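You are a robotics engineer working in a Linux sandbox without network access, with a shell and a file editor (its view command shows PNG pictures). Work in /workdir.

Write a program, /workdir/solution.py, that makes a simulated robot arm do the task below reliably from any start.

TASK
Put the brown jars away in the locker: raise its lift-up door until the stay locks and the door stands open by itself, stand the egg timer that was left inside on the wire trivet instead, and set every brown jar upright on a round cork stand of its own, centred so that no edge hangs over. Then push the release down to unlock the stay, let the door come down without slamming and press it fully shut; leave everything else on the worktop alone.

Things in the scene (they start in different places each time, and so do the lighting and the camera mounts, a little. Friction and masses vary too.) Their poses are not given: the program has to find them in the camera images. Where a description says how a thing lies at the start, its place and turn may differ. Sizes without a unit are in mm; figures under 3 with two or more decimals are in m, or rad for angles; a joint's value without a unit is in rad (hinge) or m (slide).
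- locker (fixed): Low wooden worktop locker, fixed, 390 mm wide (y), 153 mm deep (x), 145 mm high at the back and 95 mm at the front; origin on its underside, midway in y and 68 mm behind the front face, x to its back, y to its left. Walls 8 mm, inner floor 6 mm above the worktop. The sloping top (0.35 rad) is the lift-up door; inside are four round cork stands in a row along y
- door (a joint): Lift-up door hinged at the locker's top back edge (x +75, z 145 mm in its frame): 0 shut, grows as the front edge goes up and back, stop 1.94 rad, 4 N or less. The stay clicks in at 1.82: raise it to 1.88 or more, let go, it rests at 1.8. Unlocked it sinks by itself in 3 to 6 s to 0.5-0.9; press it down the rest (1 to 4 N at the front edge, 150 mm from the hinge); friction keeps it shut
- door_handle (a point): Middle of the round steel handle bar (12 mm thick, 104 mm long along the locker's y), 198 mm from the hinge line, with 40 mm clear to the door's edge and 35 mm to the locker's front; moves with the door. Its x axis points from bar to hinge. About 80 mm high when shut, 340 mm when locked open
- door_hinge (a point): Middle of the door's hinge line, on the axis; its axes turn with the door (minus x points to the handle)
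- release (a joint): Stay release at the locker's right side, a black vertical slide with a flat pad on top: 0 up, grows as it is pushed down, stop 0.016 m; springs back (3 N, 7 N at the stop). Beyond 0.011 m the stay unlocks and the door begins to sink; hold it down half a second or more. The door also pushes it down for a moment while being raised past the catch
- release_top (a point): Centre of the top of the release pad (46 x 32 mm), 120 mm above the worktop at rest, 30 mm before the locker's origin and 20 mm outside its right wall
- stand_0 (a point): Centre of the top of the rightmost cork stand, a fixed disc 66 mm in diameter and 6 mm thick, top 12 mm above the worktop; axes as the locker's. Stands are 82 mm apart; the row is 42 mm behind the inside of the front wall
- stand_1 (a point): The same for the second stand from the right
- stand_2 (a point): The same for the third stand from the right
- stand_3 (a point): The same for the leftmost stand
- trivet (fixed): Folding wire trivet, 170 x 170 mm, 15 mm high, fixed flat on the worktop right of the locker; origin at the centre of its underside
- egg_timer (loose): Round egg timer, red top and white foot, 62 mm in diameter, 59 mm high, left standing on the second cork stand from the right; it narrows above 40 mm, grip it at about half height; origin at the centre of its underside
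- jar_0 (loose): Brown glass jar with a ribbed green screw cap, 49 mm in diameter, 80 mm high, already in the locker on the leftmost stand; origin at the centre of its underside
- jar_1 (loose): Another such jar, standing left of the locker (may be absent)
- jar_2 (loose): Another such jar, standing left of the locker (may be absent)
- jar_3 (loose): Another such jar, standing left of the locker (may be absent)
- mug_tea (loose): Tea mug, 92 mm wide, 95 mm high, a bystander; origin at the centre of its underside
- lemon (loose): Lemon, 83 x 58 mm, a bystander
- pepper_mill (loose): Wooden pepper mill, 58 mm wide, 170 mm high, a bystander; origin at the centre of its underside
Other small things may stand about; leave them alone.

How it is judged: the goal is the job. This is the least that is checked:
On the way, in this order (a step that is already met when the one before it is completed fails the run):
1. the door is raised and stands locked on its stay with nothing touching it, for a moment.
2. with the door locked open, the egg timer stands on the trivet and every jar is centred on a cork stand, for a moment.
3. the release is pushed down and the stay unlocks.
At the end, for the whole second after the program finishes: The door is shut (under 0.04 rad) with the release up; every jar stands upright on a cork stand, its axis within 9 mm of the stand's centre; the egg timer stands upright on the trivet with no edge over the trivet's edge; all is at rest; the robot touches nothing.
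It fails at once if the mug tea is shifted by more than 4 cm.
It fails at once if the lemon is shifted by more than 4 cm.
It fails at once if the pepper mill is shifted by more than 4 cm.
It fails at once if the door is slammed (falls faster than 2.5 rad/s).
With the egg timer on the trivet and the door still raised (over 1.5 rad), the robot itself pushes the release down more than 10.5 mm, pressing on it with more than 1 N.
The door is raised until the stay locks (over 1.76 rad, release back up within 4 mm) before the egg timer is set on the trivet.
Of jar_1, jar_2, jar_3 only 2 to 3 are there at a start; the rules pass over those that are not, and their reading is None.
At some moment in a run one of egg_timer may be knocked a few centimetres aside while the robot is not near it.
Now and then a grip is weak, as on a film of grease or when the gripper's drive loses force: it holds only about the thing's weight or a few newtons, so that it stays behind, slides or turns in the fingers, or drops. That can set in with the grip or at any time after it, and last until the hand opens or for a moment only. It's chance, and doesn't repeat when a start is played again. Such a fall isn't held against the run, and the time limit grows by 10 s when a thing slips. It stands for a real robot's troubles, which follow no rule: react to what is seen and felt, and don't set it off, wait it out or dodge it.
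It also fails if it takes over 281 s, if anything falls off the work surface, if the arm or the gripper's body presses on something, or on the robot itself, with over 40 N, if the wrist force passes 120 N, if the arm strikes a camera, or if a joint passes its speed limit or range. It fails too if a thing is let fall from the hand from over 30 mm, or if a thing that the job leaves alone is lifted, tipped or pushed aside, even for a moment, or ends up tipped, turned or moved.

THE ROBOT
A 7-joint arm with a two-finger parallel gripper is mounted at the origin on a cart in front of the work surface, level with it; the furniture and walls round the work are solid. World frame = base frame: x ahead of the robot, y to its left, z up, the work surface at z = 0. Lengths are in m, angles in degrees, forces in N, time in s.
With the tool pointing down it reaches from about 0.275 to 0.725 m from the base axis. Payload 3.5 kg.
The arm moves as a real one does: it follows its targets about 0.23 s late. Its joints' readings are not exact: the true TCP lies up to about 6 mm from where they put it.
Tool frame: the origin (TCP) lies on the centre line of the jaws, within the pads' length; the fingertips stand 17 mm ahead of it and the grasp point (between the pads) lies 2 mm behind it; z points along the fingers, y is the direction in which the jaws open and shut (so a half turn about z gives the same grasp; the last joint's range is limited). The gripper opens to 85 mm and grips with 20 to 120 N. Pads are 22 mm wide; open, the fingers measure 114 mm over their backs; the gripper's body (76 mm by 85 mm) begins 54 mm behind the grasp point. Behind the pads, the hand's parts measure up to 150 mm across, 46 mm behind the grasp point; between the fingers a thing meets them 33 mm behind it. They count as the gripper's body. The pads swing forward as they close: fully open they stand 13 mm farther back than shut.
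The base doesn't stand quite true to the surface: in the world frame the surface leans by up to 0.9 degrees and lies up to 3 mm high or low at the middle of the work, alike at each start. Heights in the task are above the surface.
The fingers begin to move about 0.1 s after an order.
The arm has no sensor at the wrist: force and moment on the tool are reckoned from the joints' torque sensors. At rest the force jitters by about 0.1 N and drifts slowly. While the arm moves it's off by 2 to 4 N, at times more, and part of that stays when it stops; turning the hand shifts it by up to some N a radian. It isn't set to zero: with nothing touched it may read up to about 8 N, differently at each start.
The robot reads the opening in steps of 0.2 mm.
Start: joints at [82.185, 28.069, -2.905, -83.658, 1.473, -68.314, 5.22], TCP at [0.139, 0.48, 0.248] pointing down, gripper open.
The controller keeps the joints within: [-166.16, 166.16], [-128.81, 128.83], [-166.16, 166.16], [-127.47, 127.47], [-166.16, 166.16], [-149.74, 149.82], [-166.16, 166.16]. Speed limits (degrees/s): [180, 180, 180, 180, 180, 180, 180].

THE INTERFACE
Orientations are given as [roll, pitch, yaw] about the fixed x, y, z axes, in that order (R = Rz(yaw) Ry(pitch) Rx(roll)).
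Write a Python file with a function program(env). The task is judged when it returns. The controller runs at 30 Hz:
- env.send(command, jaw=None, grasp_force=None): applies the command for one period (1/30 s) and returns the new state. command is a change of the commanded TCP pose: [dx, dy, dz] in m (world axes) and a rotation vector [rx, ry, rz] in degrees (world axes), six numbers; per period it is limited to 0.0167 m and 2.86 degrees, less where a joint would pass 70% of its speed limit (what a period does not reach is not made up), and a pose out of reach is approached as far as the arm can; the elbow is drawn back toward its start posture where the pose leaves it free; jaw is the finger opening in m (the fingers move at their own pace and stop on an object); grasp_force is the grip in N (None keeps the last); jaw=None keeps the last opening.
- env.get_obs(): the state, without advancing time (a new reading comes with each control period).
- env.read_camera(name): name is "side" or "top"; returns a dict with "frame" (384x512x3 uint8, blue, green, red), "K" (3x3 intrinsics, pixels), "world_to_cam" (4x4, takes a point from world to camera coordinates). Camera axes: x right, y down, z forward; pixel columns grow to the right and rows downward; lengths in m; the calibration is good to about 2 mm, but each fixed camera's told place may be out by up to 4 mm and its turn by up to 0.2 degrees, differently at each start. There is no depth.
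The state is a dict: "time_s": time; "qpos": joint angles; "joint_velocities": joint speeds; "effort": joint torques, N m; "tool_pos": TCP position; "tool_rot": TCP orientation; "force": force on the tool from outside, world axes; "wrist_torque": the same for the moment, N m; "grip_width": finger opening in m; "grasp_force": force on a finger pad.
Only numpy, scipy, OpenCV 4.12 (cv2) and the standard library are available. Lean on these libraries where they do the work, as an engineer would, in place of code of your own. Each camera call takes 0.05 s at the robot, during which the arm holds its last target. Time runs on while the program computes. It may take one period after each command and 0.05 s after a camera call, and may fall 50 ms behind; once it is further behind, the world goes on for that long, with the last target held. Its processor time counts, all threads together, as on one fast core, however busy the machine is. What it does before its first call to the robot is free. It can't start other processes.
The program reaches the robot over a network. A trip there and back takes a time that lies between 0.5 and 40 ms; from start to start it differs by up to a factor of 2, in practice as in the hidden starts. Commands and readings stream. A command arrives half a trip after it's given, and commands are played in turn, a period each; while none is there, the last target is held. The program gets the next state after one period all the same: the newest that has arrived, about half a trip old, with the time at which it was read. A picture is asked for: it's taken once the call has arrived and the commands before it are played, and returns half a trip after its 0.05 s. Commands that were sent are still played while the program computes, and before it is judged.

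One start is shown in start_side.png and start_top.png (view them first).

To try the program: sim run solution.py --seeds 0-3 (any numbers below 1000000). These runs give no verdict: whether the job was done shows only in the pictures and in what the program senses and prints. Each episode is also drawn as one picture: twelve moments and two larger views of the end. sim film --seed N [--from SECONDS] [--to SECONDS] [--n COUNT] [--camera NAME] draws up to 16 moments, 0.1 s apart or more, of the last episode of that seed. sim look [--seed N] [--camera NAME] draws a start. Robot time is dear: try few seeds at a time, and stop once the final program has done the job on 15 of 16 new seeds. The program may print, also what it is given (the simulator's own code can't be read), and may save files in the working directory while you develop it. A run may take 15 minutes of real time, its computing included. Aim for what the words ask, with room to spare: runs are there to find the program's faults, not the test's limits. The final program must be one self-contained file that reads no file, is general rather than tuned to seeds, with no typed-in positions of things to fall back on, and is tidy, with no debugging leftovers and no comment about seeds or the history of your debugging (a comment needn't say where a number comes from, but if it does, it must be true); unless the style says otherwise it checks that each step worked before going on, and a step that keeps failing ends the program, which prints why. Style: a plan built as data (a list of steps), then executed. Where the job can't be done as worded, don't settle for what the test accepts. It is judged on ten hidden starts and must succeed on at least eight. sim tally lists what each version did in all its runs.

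View /workdir/start_side.png

View /workdir/start_top.png

```bash
cd /workdir; ls -la; sim --help; sim run --help; sim look --help; sim film --help; nproc; python3 -V
```

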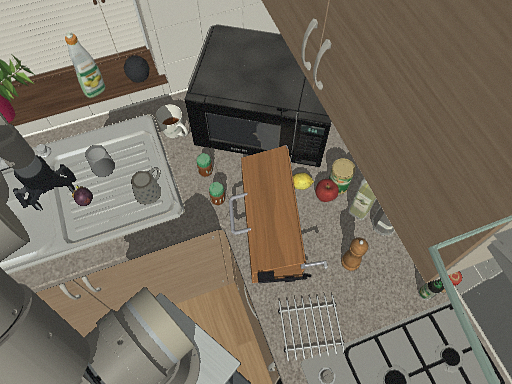

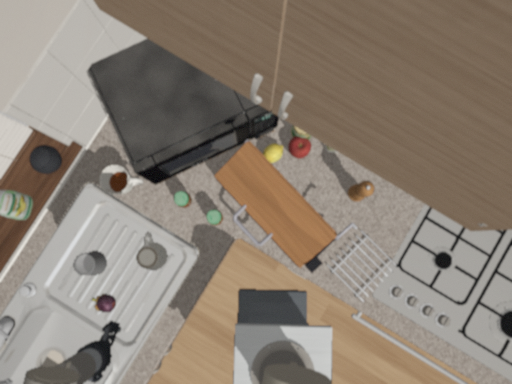

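```text
total 660
drwxr-xr-x  3 agent agent   4096 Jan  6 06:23 .
drwxr-xr-x 23 root  root    4096 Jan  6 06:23 ..
drwxr-xr-x  2 agent agent   4096 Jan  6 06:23 pics
-rw-r--r--  1 agent agent 381264 Jan  1  1970 start_side.png
-rw-r--r--  1 agent agent 275514 Jan  1  1970 start_top.png
usage: sim [-h] {run,look,film,tally} ...

positional arguments:
  {run,look,film,tally}

options:
  -h, --help            show this help message and exit
usage: sim run [-h] [--seeds SEEDS] [--film] program

positional arguments:
  program

options:
  -h, --help     show this help message and exit
  --seeds SEEDS
  --film
usage: sim look [-h] [--seed SEED] [--camera CAMERA]

options:
  -h, --help       show this help message and exit
  --seed SEED
  --camera CAMERA
usage: sim film [-h] [--seed SEED] [--from START] [--to STOP] [--n N]
                [--camera CAMERA]

options:
  -h, --help       show this help message and exit
  --seed SEED
  --from START
  --to STOP
  --n N
  --camera CAMERA
4
Python 3.13.15
```

```bash
cd /workdir; mkdir -p data; cat > grab.py <<'E'
import numpy as np, cv2, pickle, os, time
def program(env):
    o=env.get_obs()
    d={n:env.read_camera(n) for n in ("side","top")}
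    d['obs']=o
    k=len([f for f in os.listdir('data') if f.startswith('g')])
    pickle.dump(d,open(f'data/g{k}.pkl','wb'))
    np.set_printoptions(precision=4,suppress=True)
    print(k,o)
    for n in ("side","top"):
        print(n,d[n]['K'],np.linalg.inv(d[n]['world_to_cam']))
E
time sim run grab.py --seeds 0-1; ls data pics; sim look --seed 2; sim tally; python3 -c "import mujoco" ; python3 -c "import matplotlib"; pip list 2>/dev/null
```

```text
seed 0: ran (1.44 s)
  peaks (forces smoothed over 0.04 s; joint_speed as a share of its limit): {'wrist_N': 0.06, 'joint_speed': 0.0}
  printed:
    0 {'time_s': 0.0, 'qpos': array([ 82.1812,  28.0719,  -2.8064, -83.6632,   1.5297, -68.3126,
             5.2198]), 'joint_velocities': array([-0.0821, -0.0697, -0.0602,  0.0388,  0.101 ,  0.2543, -0.0014]), 'effort': array([  1.2893, -77.8661,  -6.9948,  27.1036,  -1.4345,  -1.4624,
            -0.2059]), 'tool_pos': array([0.1379, 0.4807, 0.248 ]), 'tool_rot': array([-179.9005,    0.0222,   73.9194]), 'force': array([ 2.7012,  3.5752, -5.8853]), 'wrist_torque': array([ 0.466 , -0.7074, -0.218 ]), 'grasp_force': 0.0, 'grip_width': 0.085324}
    side [[427.5326   0.     251.4759]
     [  0.     427.5326 198.6673]
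     [  0.       0.       1.    ]] [[ 0.5981 -0.7013  0.3878  0.0214]
     [-0.8014 -0.5177  0.2998 -0.2893]
     [-0.0095 -0.49   -0.8716  1.2544]
     [ 0.      0.      0.      1.    ]]
    top [[427.3482   0.     255.5679]
     [  0.     427.3482 202.9922]
     [  0.       0.       1.    ]] [[ 0.0041 -0.9947  0.1027  0.4137]
     [-1.     -0.0041 -0.0001  0.1331]
     [ 0.0005 -0.1027 -0.9947  1.4169]
     [ 0.      0.      0.      1.    ]]
seed 1: ran (1.43 s)
  peaks (forces smoothed over 0.04 s; joint_speed as a share of its limit): {'wrist_N': 0.06, 'joint_speed': 0.0}
  printed:
    1 {'time_s': 0.0, 'qpos': array([ 82.1813,  28.072 ,  -2.8066, -83.6633,   1.5298, -68.3123,
             5.2196]), 'joint_velocities': array([-0.0598, -0.0131,  0.2305,  0.1707,  0.1201,  0.1387,  0.0422]), 'effort': array([  1.154 , -76.007 ,  -6.109 ,  29.2409,  -2.1242,   0.9634,
            -0.2036]), 'tool_pos': array([0.1379, 0.4807, 0.248 ]), 'tool_rot': array([-179.9006,    0.0221,   73.9196]), 'force': array([ 0.0858, -4.5608, -1.5487]), 'wrist_torque': array([-0.2238,  0.0557, -0.2061]), 'grasp_force': 0.0, 'grip_width': 0.085324}
    side [[427.5326   0.     251.4759]
     [  0.     427.5326 198.6673]
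     [  0.       0.       1.    ]] [[ 0.6086 -0.7027  0.3685  0.0387]
     [-0.7935 -0.5381  0.2843 -0.2841]
     [-0.0015 -0.4655 -0.8851  1.2774]
     [ 0.      0.      0.      1.    ]]
    top [[427.3482   0.     255.5679]
     [  0.     427.3482 202.9922]
     [  0.       0.       1.    ]] [[-0.0194 -0.9968  0.078   0.416 ]
     [-0.9998  0.0189 -0.0064  0.1217]
     [ 0.0049 -0.0781 -0.9969  1.414 ]
     [ 0.      0.      0.      1.    ]]
2 run
data:
g0.pkl
g1.pkl

pics:
picture: /workdir/pics/look_1.png
version 1, grab.py: 2 runs, on seeds 0-1; peak wrist force 0 N, highest fall 0 mm, largest shift of a thing to be left alone 1 mm
The program as it stands hasn't run.

real	0m27.231s
user	0m0.065s
sys	0m0.038s
Traceback (most recent call last):
  File "<string>", line 1, in <module>
    import matplotlib
ModuleNotFoundError: No module named 'matplotlib'
```

```bash
cd /workdir; for s in 2 3 4 5 6 7; do sim look --seed $s; done; ls -la pics; python3 -c "import mujoco; print(mujoco.__version__)"; python3 - <<'E'
import pickle,cv2,numpy as np
for k in (0,1):
    d=pickle.load(open(f'data/g{k}.pkl','rb'))
    a=cv2.resize(d['side']['frame'][110:384,140:420],None,fx=3.3,fy=3.3,interpolation=cv2.INTER_CUBIC)
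    b=cv2.resize(d['top']['frame'][80:354,130:410],None,fx=3.3,fy=3.3,interpolation=cv2.INTER_CUBIC)
    cv2.imwrite(f'data/z{k}.png',np.hstack([a,b]))
E
```

View /workdir/pics/look_1.png

View /workdir/data/z0.png

View /workdir/data/z1.png

```text
picture: /workdir/pics/look_2.png
picture: /workdir/pics/look_3.png
picture: /workdir/pics/look_4.png
picture: /workdir/pics/look_5.png
picture: /workdir/pics/look_6.png
picture: /workdir/pics/look_7.png
total 2684
drwxr-xr-x 2 agent agent   4096 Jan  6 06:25 .
drwxr-xr-x 4 agent agent   4096 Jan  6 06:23 ..
-rw-r--r-- 1 agent agent 391693 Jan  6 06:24 look_1.png
-rw-r--r-- 1 agent agent 391693 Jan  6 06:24 look_2.png
-rw-r--r-- 1 agent agent 386515 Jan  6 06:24 look_3.png
-rw-r--r-- 1 agent agent 383309 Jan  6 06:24 look_4.png
-rw-r--r-- 1 agent agent 397070 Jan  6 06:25 look_5.png
-rw-r--r-- 1 agent agent 389093 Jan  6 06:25 look_6.png
-rw-r--r-- 1 agent agent 389548 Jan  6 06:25 look_7.png
3.10.0
```

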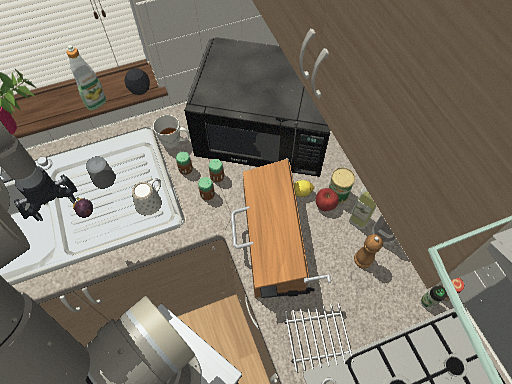

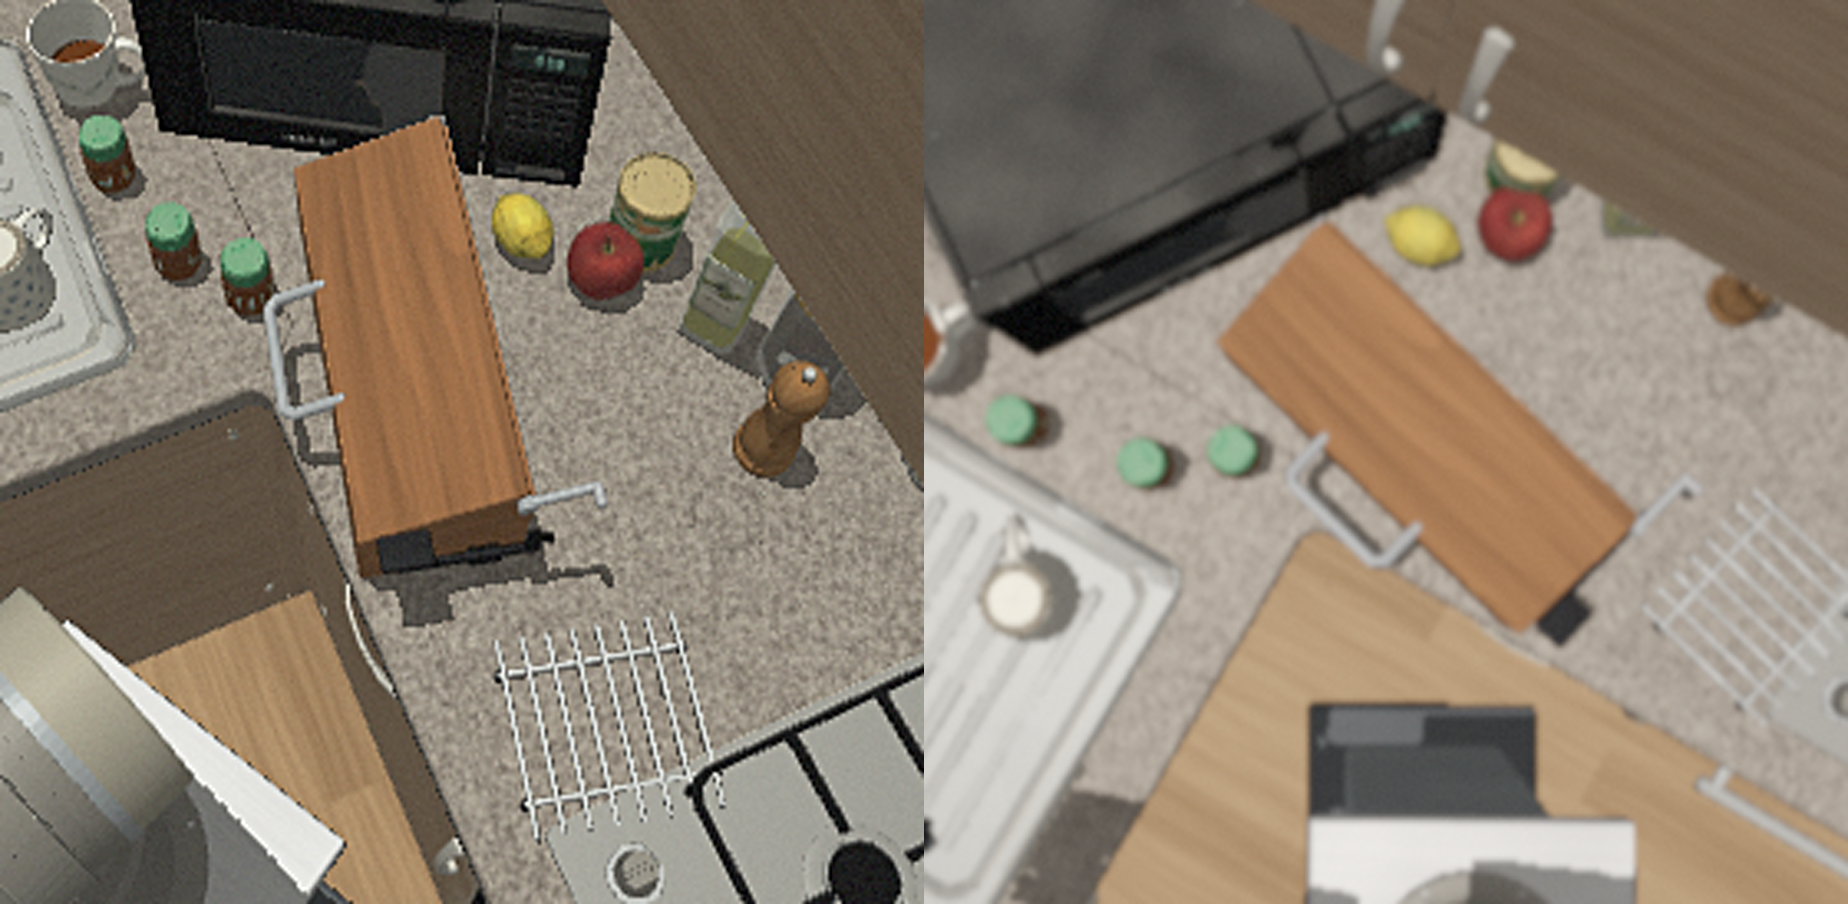

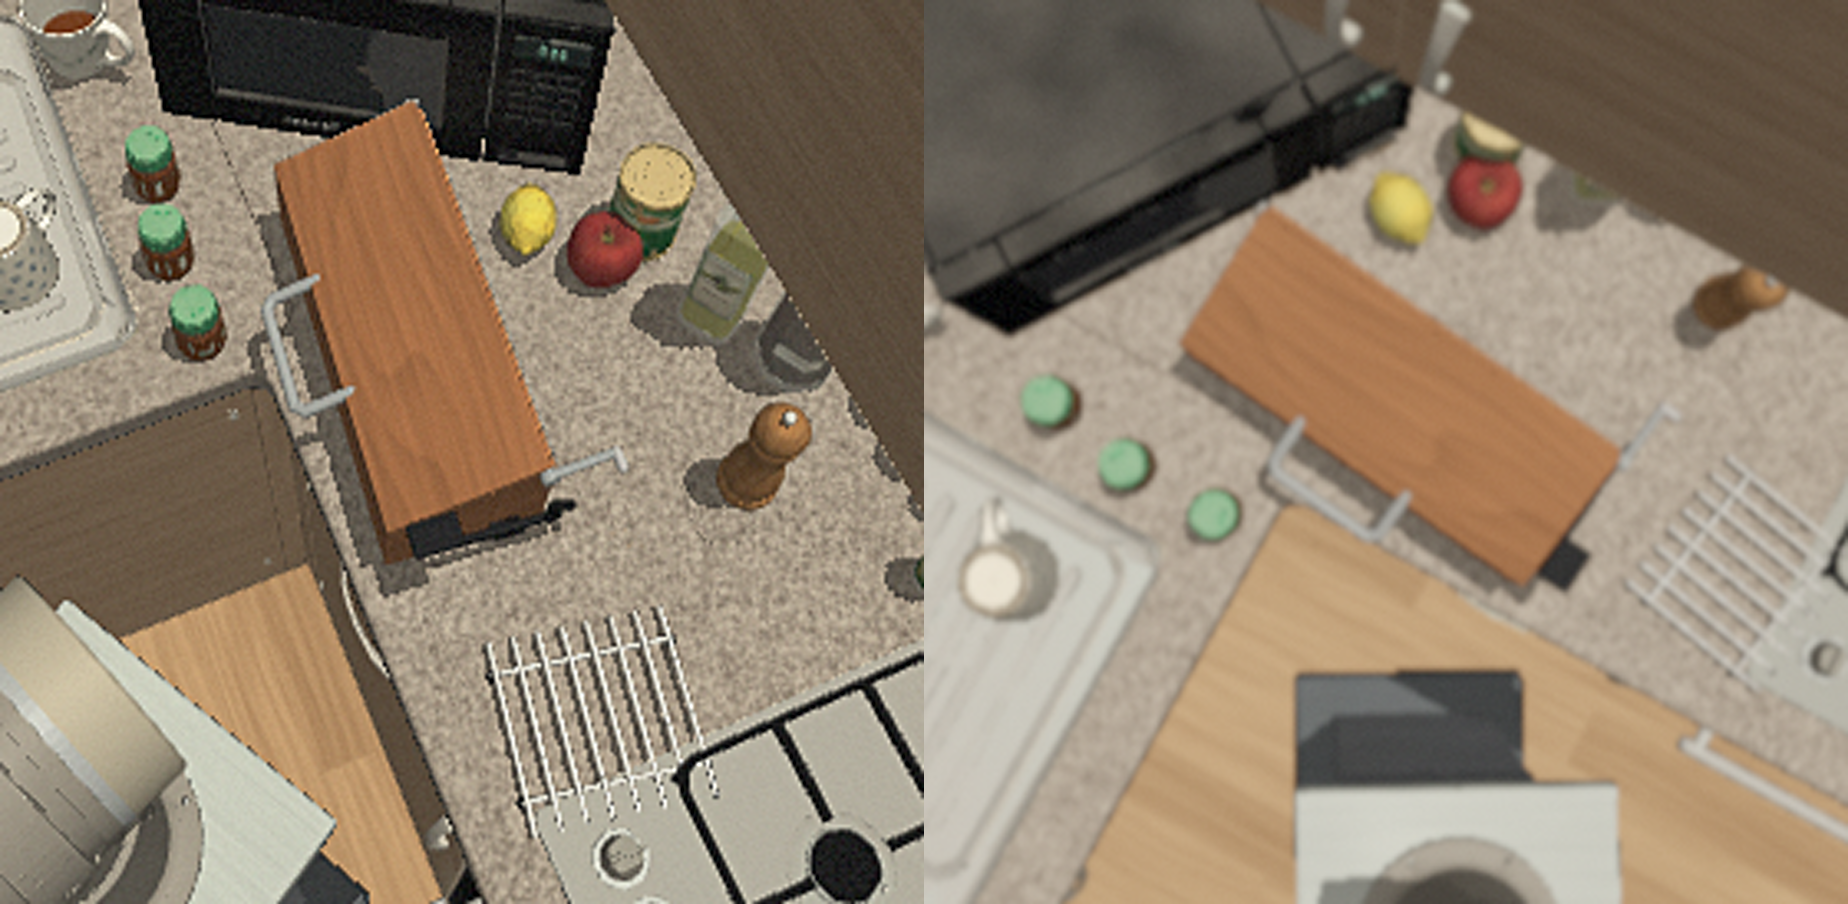

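```bash
cd /workdir; sed -i '/print/d;/for n in ("side","top"):$/d' grab.py; sim run grab.py --seeds 2-13 | grep -c ran; cat > kin.py <<'E'
import numpy as np, pickle
def program(env):
    L=[];ims=[]
    def go(c,n,**k):
        for i in range(n): 
            o=env.send(c,**k); L.append((list(c),o))
    Z=[0]*6
    go([0,0,.004,0,0,0],25);go(Z,15)
    go([.006,-.008,0,0,0,-1.0],35);go(Z,20)
    ims.append(({n:env.read_camera(n) for n in ("side","top")},env.get_obs()))
    go([0,0,0,1.5,0,0],20);go([0,0,0,0,-1.5,0],20);go([0,0,0,0,0,-2],25,jaw=0.0);go(Z,20)
    ims.append(({n:env.read_camera(n) for n in ("side","top")},env.get_obs()))
    go([0.002,-.008,0,0,0,0],25,jaw=0.05);go(Z,20)
    ims.append(({n:env.read_camera(n) for n in ("side","top")},env.get_obs()))
    pickle.dump((L,ims),open('data/kin.pkl','wb'))
E
sim run kin.py --seeds 0; ls pics data; python3 - <<'E'
import pickle,cv2,numpy as np
T=[]
for k in range(2,14):
    d=pickle.load(open(f'data/g{k}.pkl','rb'))
    T.append(cv2.resize(d['top']['frame'][100:330,100:410],None,fx=1.5,fy=1.5,interpolation=cv2.INTER_CUBIC))
cv2.imwrite('data/m.png',np.vstack([np.hstack(T[i:i+4]) for i in (0,4,8)]))
E
```

View /workdir/data/m.png

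```text
12
seed 0: ran (9.25 s)
  peaks (forces smoothed over 0.04 s; joint_speed as a share of its limit): {'wrist_N': 2.04, 'joint_speed': 0.7}
seed 0 drawn, picture: /workdir/pics/film_15_0.png
1 run
data:
g0.pkl
g1.pkl
g10.pkl
g11.pkl
g12.pkl
g13.pkl
g2.pkl
g3.pkl
g4.pkl
g5.pkl
g6.pkl
g7.pkl
g8.pkl
g9.pkl
kin.pkl
z0.png
z1.png

pics:
film_15_0.png
look_1.png
look_2.png
look_3.png
look_4.png
look_5.png
look_6.png
look_7.png
```

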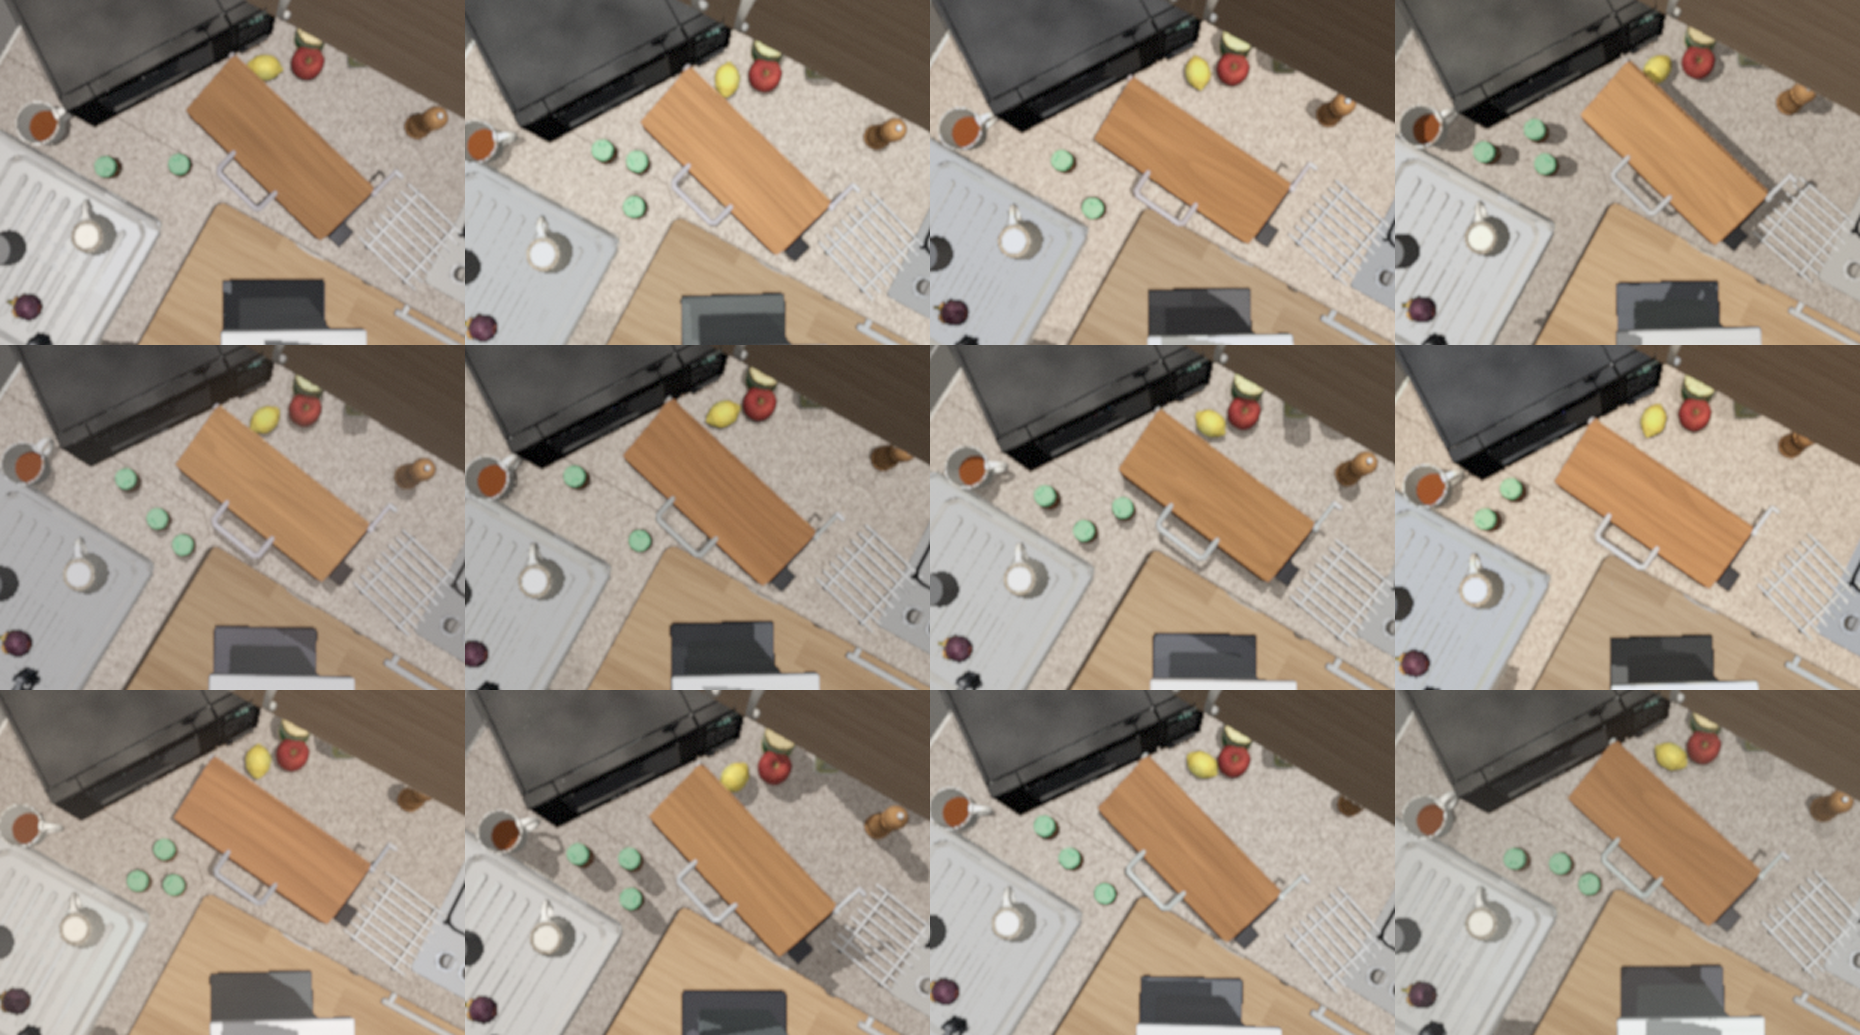

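View /workdir/pics/film_15_0.png

```bash
cd /workdir; cat > fitkin.py <<'E'
import pickle,cv2,numpy as np
from scipy.spatial.transform import Rotation as Ro
from scipy.optimize import least_squares
np.set_printoptions(precision=4,suppress=True,linewidth=150)
L,ims=pickle.load(open('data/kin.pkl','rb'))
Q=np.radians([o['qpos'] for c,o in L]);P=np.array([o['tool_pos'] for c,o in L]);R=Ro.from_euler('xyz',[o['tool_rot'] for c,o in L],degrees=True)
import itertools
best=[]
for sg in itertools.product([1,-1],repeat=6):
    sg=(1,)+sg
    r=Ro.identity(len(Q))
    for i,a in enumerate('zyzyzyz'): r=r*Ro.from_euler(a,sg[i]*Q[:,i:i+1])
    d=r.inv()*R
    best.append(((d*d.mean().inv()).magnitude().max(),sg,d.mean().as_euler('xyz',degrees=True)))
best.sort(key=lambda x:x[0]);print(best[:3])
sg=best[0][1]
r=Ro.identity(len(Q));A=[np.tile(np.eye(3)[:,2:3],(len(Q),1,1))]
for i,a in enumerate('zyzyzyz'):
    r=r*Ro.from_euler(a,sg[i]*Q[:,i:i+1]);M=r.as_matrix()
    A.append(M[:,:,:2] if a=='z' else M[:,:,[0,2]])
A=np.concatenate(A,2).reshape(-1,15)
x=np.linalg.lstsq(A,P.ravel(),rcond=None)[0];print(x,np.abs(A@x-P.ravel()).max())
for c,o in L[::6]: print(round(o['time_s'],2),np.round(o['qpos']),o['tool_pos'],np.round(o['tool_rot'],1),np.round(o['force'],1),o['grip_width'],o['grasp_force'])
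cv2.imwrite('data/m.png',np.vstack([np.hstack([d[n]['frame'] for d,o in ims]) for n in('side','top')]))
E
python3 fitkin.py
```

View /workdir/data/m.png

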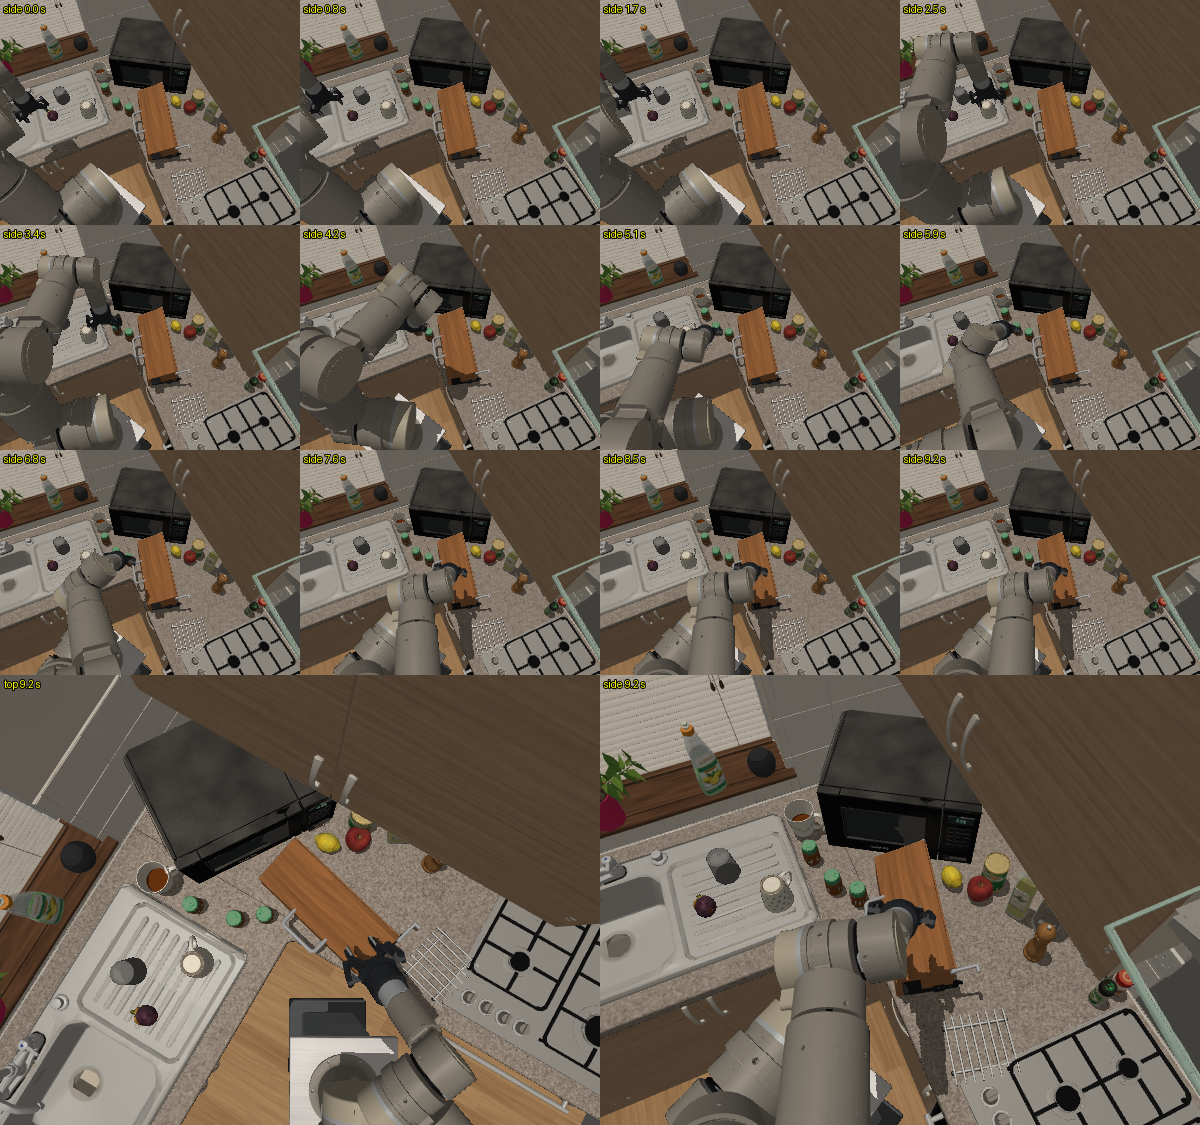

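```text
[(np.float64(1.1630819769971012e-15), (1, 1, 1, -1, 1, -1, 1), array([  0.    ,   0.    , 179.9996])), (np.float64(0.6510521725666856), (1, -1, 1, 1, -1, -1, -1), array([178.2657,  31.3865,  -4.0204])), (np.float64(0.7914051248238599), (1, -1, 1, 1, 1, 1, 1), array([   7.3911,   35.1175, -177.6587]))]
[ 0.3447 -0.      0.1194  0.      0.4167 -0.     -0.0993 -0.      0.3311 -0.     -0.0761 -0.      0.3441 -0.     -0.    ] 2.942091015256665e-15
0.03 [ 82.  28.  -3. -84.   2. -68.   5.] [0.1379 0.4807 0.248 ] [-179.9    0.    73.9] [ 2.8  3.5 -5.9] 0.085324 0.0
0.23 [ 82.  28.  -3. -83.   2. -69.   5.] [0.1377 0.48   0.2517] [-179.9    0.1   73.9] [ 1.6  2.7 -8. ] 0.085324 0.0
0.42 [ 82.  27.  -3. -81.   1. -72.   5.] [0.1387 0.4808 0.2723] [-180.    -0.1   73.9] [ 2.1  3.2 -7.6] 0.085324 0.0
0.62 [ 82.  26.  -2. -79.   1. -76.   6.] [0.1388 0.4807 0.2954] [-180.    -0.1   73.9] [ 2.7  3.  -7.6] 0.085324 0.0
0.82 [ 81.  25.  -2. -76.   1. -79.   6.] [0.1388 0.4807 0.3194] [-180.    -0.1   73.9] [ 2.6  4.6 -6.8] 0.085324 0.0
1.02 [ 81.  24.  -1. -73.   0. -83.   6.] [0.139  0.4811 0.3417] [-180.    -0.2   73.9] [ 3.7  4.2 -6.5] 0.085324 0.0
1.23 [ 81.  24.  -1. -72.   0. -84.   6.] [0.1389 0.4802 0.3467] [-180.     0.    73.9] [ 3.4  4.  -7.4] 0.085324 0.0
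1.43 [ 81.  24.  -1. -72.   0. -84.   6.] [0.139  0.4802 0.3478] [-180.     0.    73.9] [ 3.1  4.3 -7.1] 0.085324 0.0
1.62 [ 80.  22.  -2. -74.   1. -83.   6.] [0.1533 0.4622 0.3485] [179.9  -0.   71.6] [ 2.5  5.7 -6.9] 0.085324 0.0
1.82 [ 77.  20.  -6. -79.   2. -82.   5.] [0.1869 0.4188 0.3498] [179.9  -0.1  66.2] [ 3.7  4.3 -6.1] 0.085324 0.0
2.02 [ 73.  17.  -9. -82.   3. -81.   4.] [0.2226 0.3716 0.3501] [179.9  -0.1  60.3] [ 3.7  5.3 -7.9] 0.085324 0.0
2.23 [ 69.  16. -12. -85.   3. -80.   2.] [0.2584 0.3237 0.3501] [179.9  -0.2  54.3] [ 2.8  3.6 -6.8] 0.085324 0.0
2.42 [ 63.  15. -15. -86.   4. -79.  -1.] [0.2942 0.2758 0.3501] [179.9  -0.2  48.3] [ 4.6  3.1 -6.2] 0.085324 0.0
2.62 [ 56.  16. -18. -85.   5. -79.  -4.] [0.3288 0.227  0.35  ] [180.   -0.1  42.2] [ 6.3  1.8 -7.2] 0.085324 0.0
2.83 [ 53.  16. -18. -85.   5. -79.  -5.] [0.3456 0.2036 0.3497] [180.   -0.2  39.3] [ 5.8  1.7 -6.1] 0.085324 0.0
3.02 [ 52.  16. -18. -85.   5. -79.  -5.] [0.348  0.2014 0.3489] [-179.9   -0.1   38.9] [ 6.5  2.1 -6.7] 0.085324 0.0
3.38 [ 51.  16. -17. -85.   5. -79.  -5.] [0.3489 0.2008 0.348 ] [-180.     0.    38.9] [ 6.7  1.6 -6.3] 0.085324 0.0
3.58 [ 49.  15. -17. -86.   7. -78.  -7.] [0.3489 0.2012 0.3476] [-177.9   -1.5   39.1] [ 5.6  2.8 -6.2] 0.085324 0.0
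3.77 [ 44.  12. -17. -88.  13. -76. -14.] [0.3481 0.2006 0.3477] [-171.9   -6.1   38.7] [ 6.4  1.5 -5.8] 0.085324 0.0
3.98 [ 37.  11. -17. -91.  22. -74. -24.] [0.3475 0.1999 0.3476] [-164.9  -11.4   37.6] [ 6.2  2.1 -4.6] 0.085324 0.0
4.17 [ 30.  10. -18. -93.  30. -73. -34.] [0.3487 0.1987 0.3463] [-158.9  -16.8   35.9] [ 6.9  2.2 -4.1] 0.085324 0.0
4.38 [ 31.   5. -18. -99.  32. -65. -38.] [0.3502 0.1994 0.3481] [-160.8  -23.9   36.5] [ 5.5  1.  -4.1] 0.085324 0.0
4.58 [  35.   -2.  -17. -107.   29.  -54.  -39.] [0.3502 0.1984 0.349 ] [-166.4  -31.    39. ] [ 5.6  1.4 -2.3] 0.085324 0.0
4.78 [  38.   -8.  -15. -116.   25.  -41.  -37.] [0.3499 0.1977 0.3488] [-173.2  -37.7   42.5] [ 4.9  1.3 -1.9] 0.084826 0.0
4.97 [  38.  -14.   -8. -124.   15.  -32.  -22.] [0.3487 0.1959 0.3474] [-177.   -40.1   40.6] [ 3.7  1.7 -2.6] 0.057768 0.0
5.17 [  49.  -15.  -12. -127.   -1.  -28.    0.] [0.3565 0.1908 0.3528] [-177.4  -40.2   35.6] [ 3.5  0.  -0.6] 0.026892 0.0
5.38 [  66.  -14.  -22. -127.  -20.  -28.   25.] [0.3624 0.1895 0.358 ] [-176.6  -39.6   30.8] [ 5.2  1.2 -1.2] 0.000166 0.0
5.58 [  86.  -14.  -34. -127.  -38.  -32.   50.] [0.3632 0.1893 0.3585] [-176.2  -38.4   25.7] [ 6.2 -0.5 -2.2] 0.0 0.0
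5.78 [  99.  -15.  -40. -127.  -47.  -37.   64.] [0.3642 0.1914 0.3596] [-176.2  -38.3   22.8] [ 6.2 -0.9 -1.8] 0.0 0.0
5.97 [ 102.  -15.  -42. -127.  -49.  -38.   68.] [0.3655 0.1921 0.3605] [-176.2  -38.5   22. ] [ 6.5 -1.1 -1.8] 0.0 0.0
6.33 [ 102.  -14.  -42. -127.  -49.  -39.   68.] [0.3659 0.1923 0.3603] [-176.7  -38.5   22.1] [ 6.7 -0.6 -2.3] 0.0 0.0
6.53 [ 102.  -15.  -42. -127.  -49.  -39.   67.] [0.3683 0.1851 0.3607] [-177.3  -38.6   22.9] [ 5.8  1.7 -1.2] 0.014608 0.0
6.72 [  96.  -18.  -42. -127.  -47.  -39.   58.] [0.3779 0.147  0.359 ] [-177.4  -38.2   22.8] [ 6.8  1.5 -1.6] 0.044488 0.0
6.92 [  92.  -23.  -44. -127.  -44.  -40.   49.] [0.3861 0.0991 0.3535] [-177.6  -37.6   23. ] [ 6.2  1.1 -1. ] 0.049965999999999997 0.0
7.12 [  91.  -27.  -48. -124.  -42.  -42.   39.] [0.3981 0.0523 0.3542] [-177.5  -37.7   22.9] [5.9 1.5 0.1] 0.049965999999999997 0.0
7.33 [  90.  -30.  -52. -121.  -40.  -44.   31.] [0.4088 0.0089 0.354 ] [-177.   -37.7   22.5] [ 6.7 -2.5 -2.1] 0.049965999999999997 0.0
7.53 [  89.  -30.  -54. -120.  -38.  -44.   27.] [ 0.4112 -0.0043  0.3533] [-176.9  -37.7   22.5] [ 7.6 -0.4 -2.1] 0.049965999999999997 0.0
7.72 [  89.  -28.  -55. -119.  -36.  -43.   25.] [ 0.4141 -0.0055  0.3575] [-177.1  -38.1   22.6] [ 7.6  0.6 -2.8] 0.049965999999999997 0.0
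```

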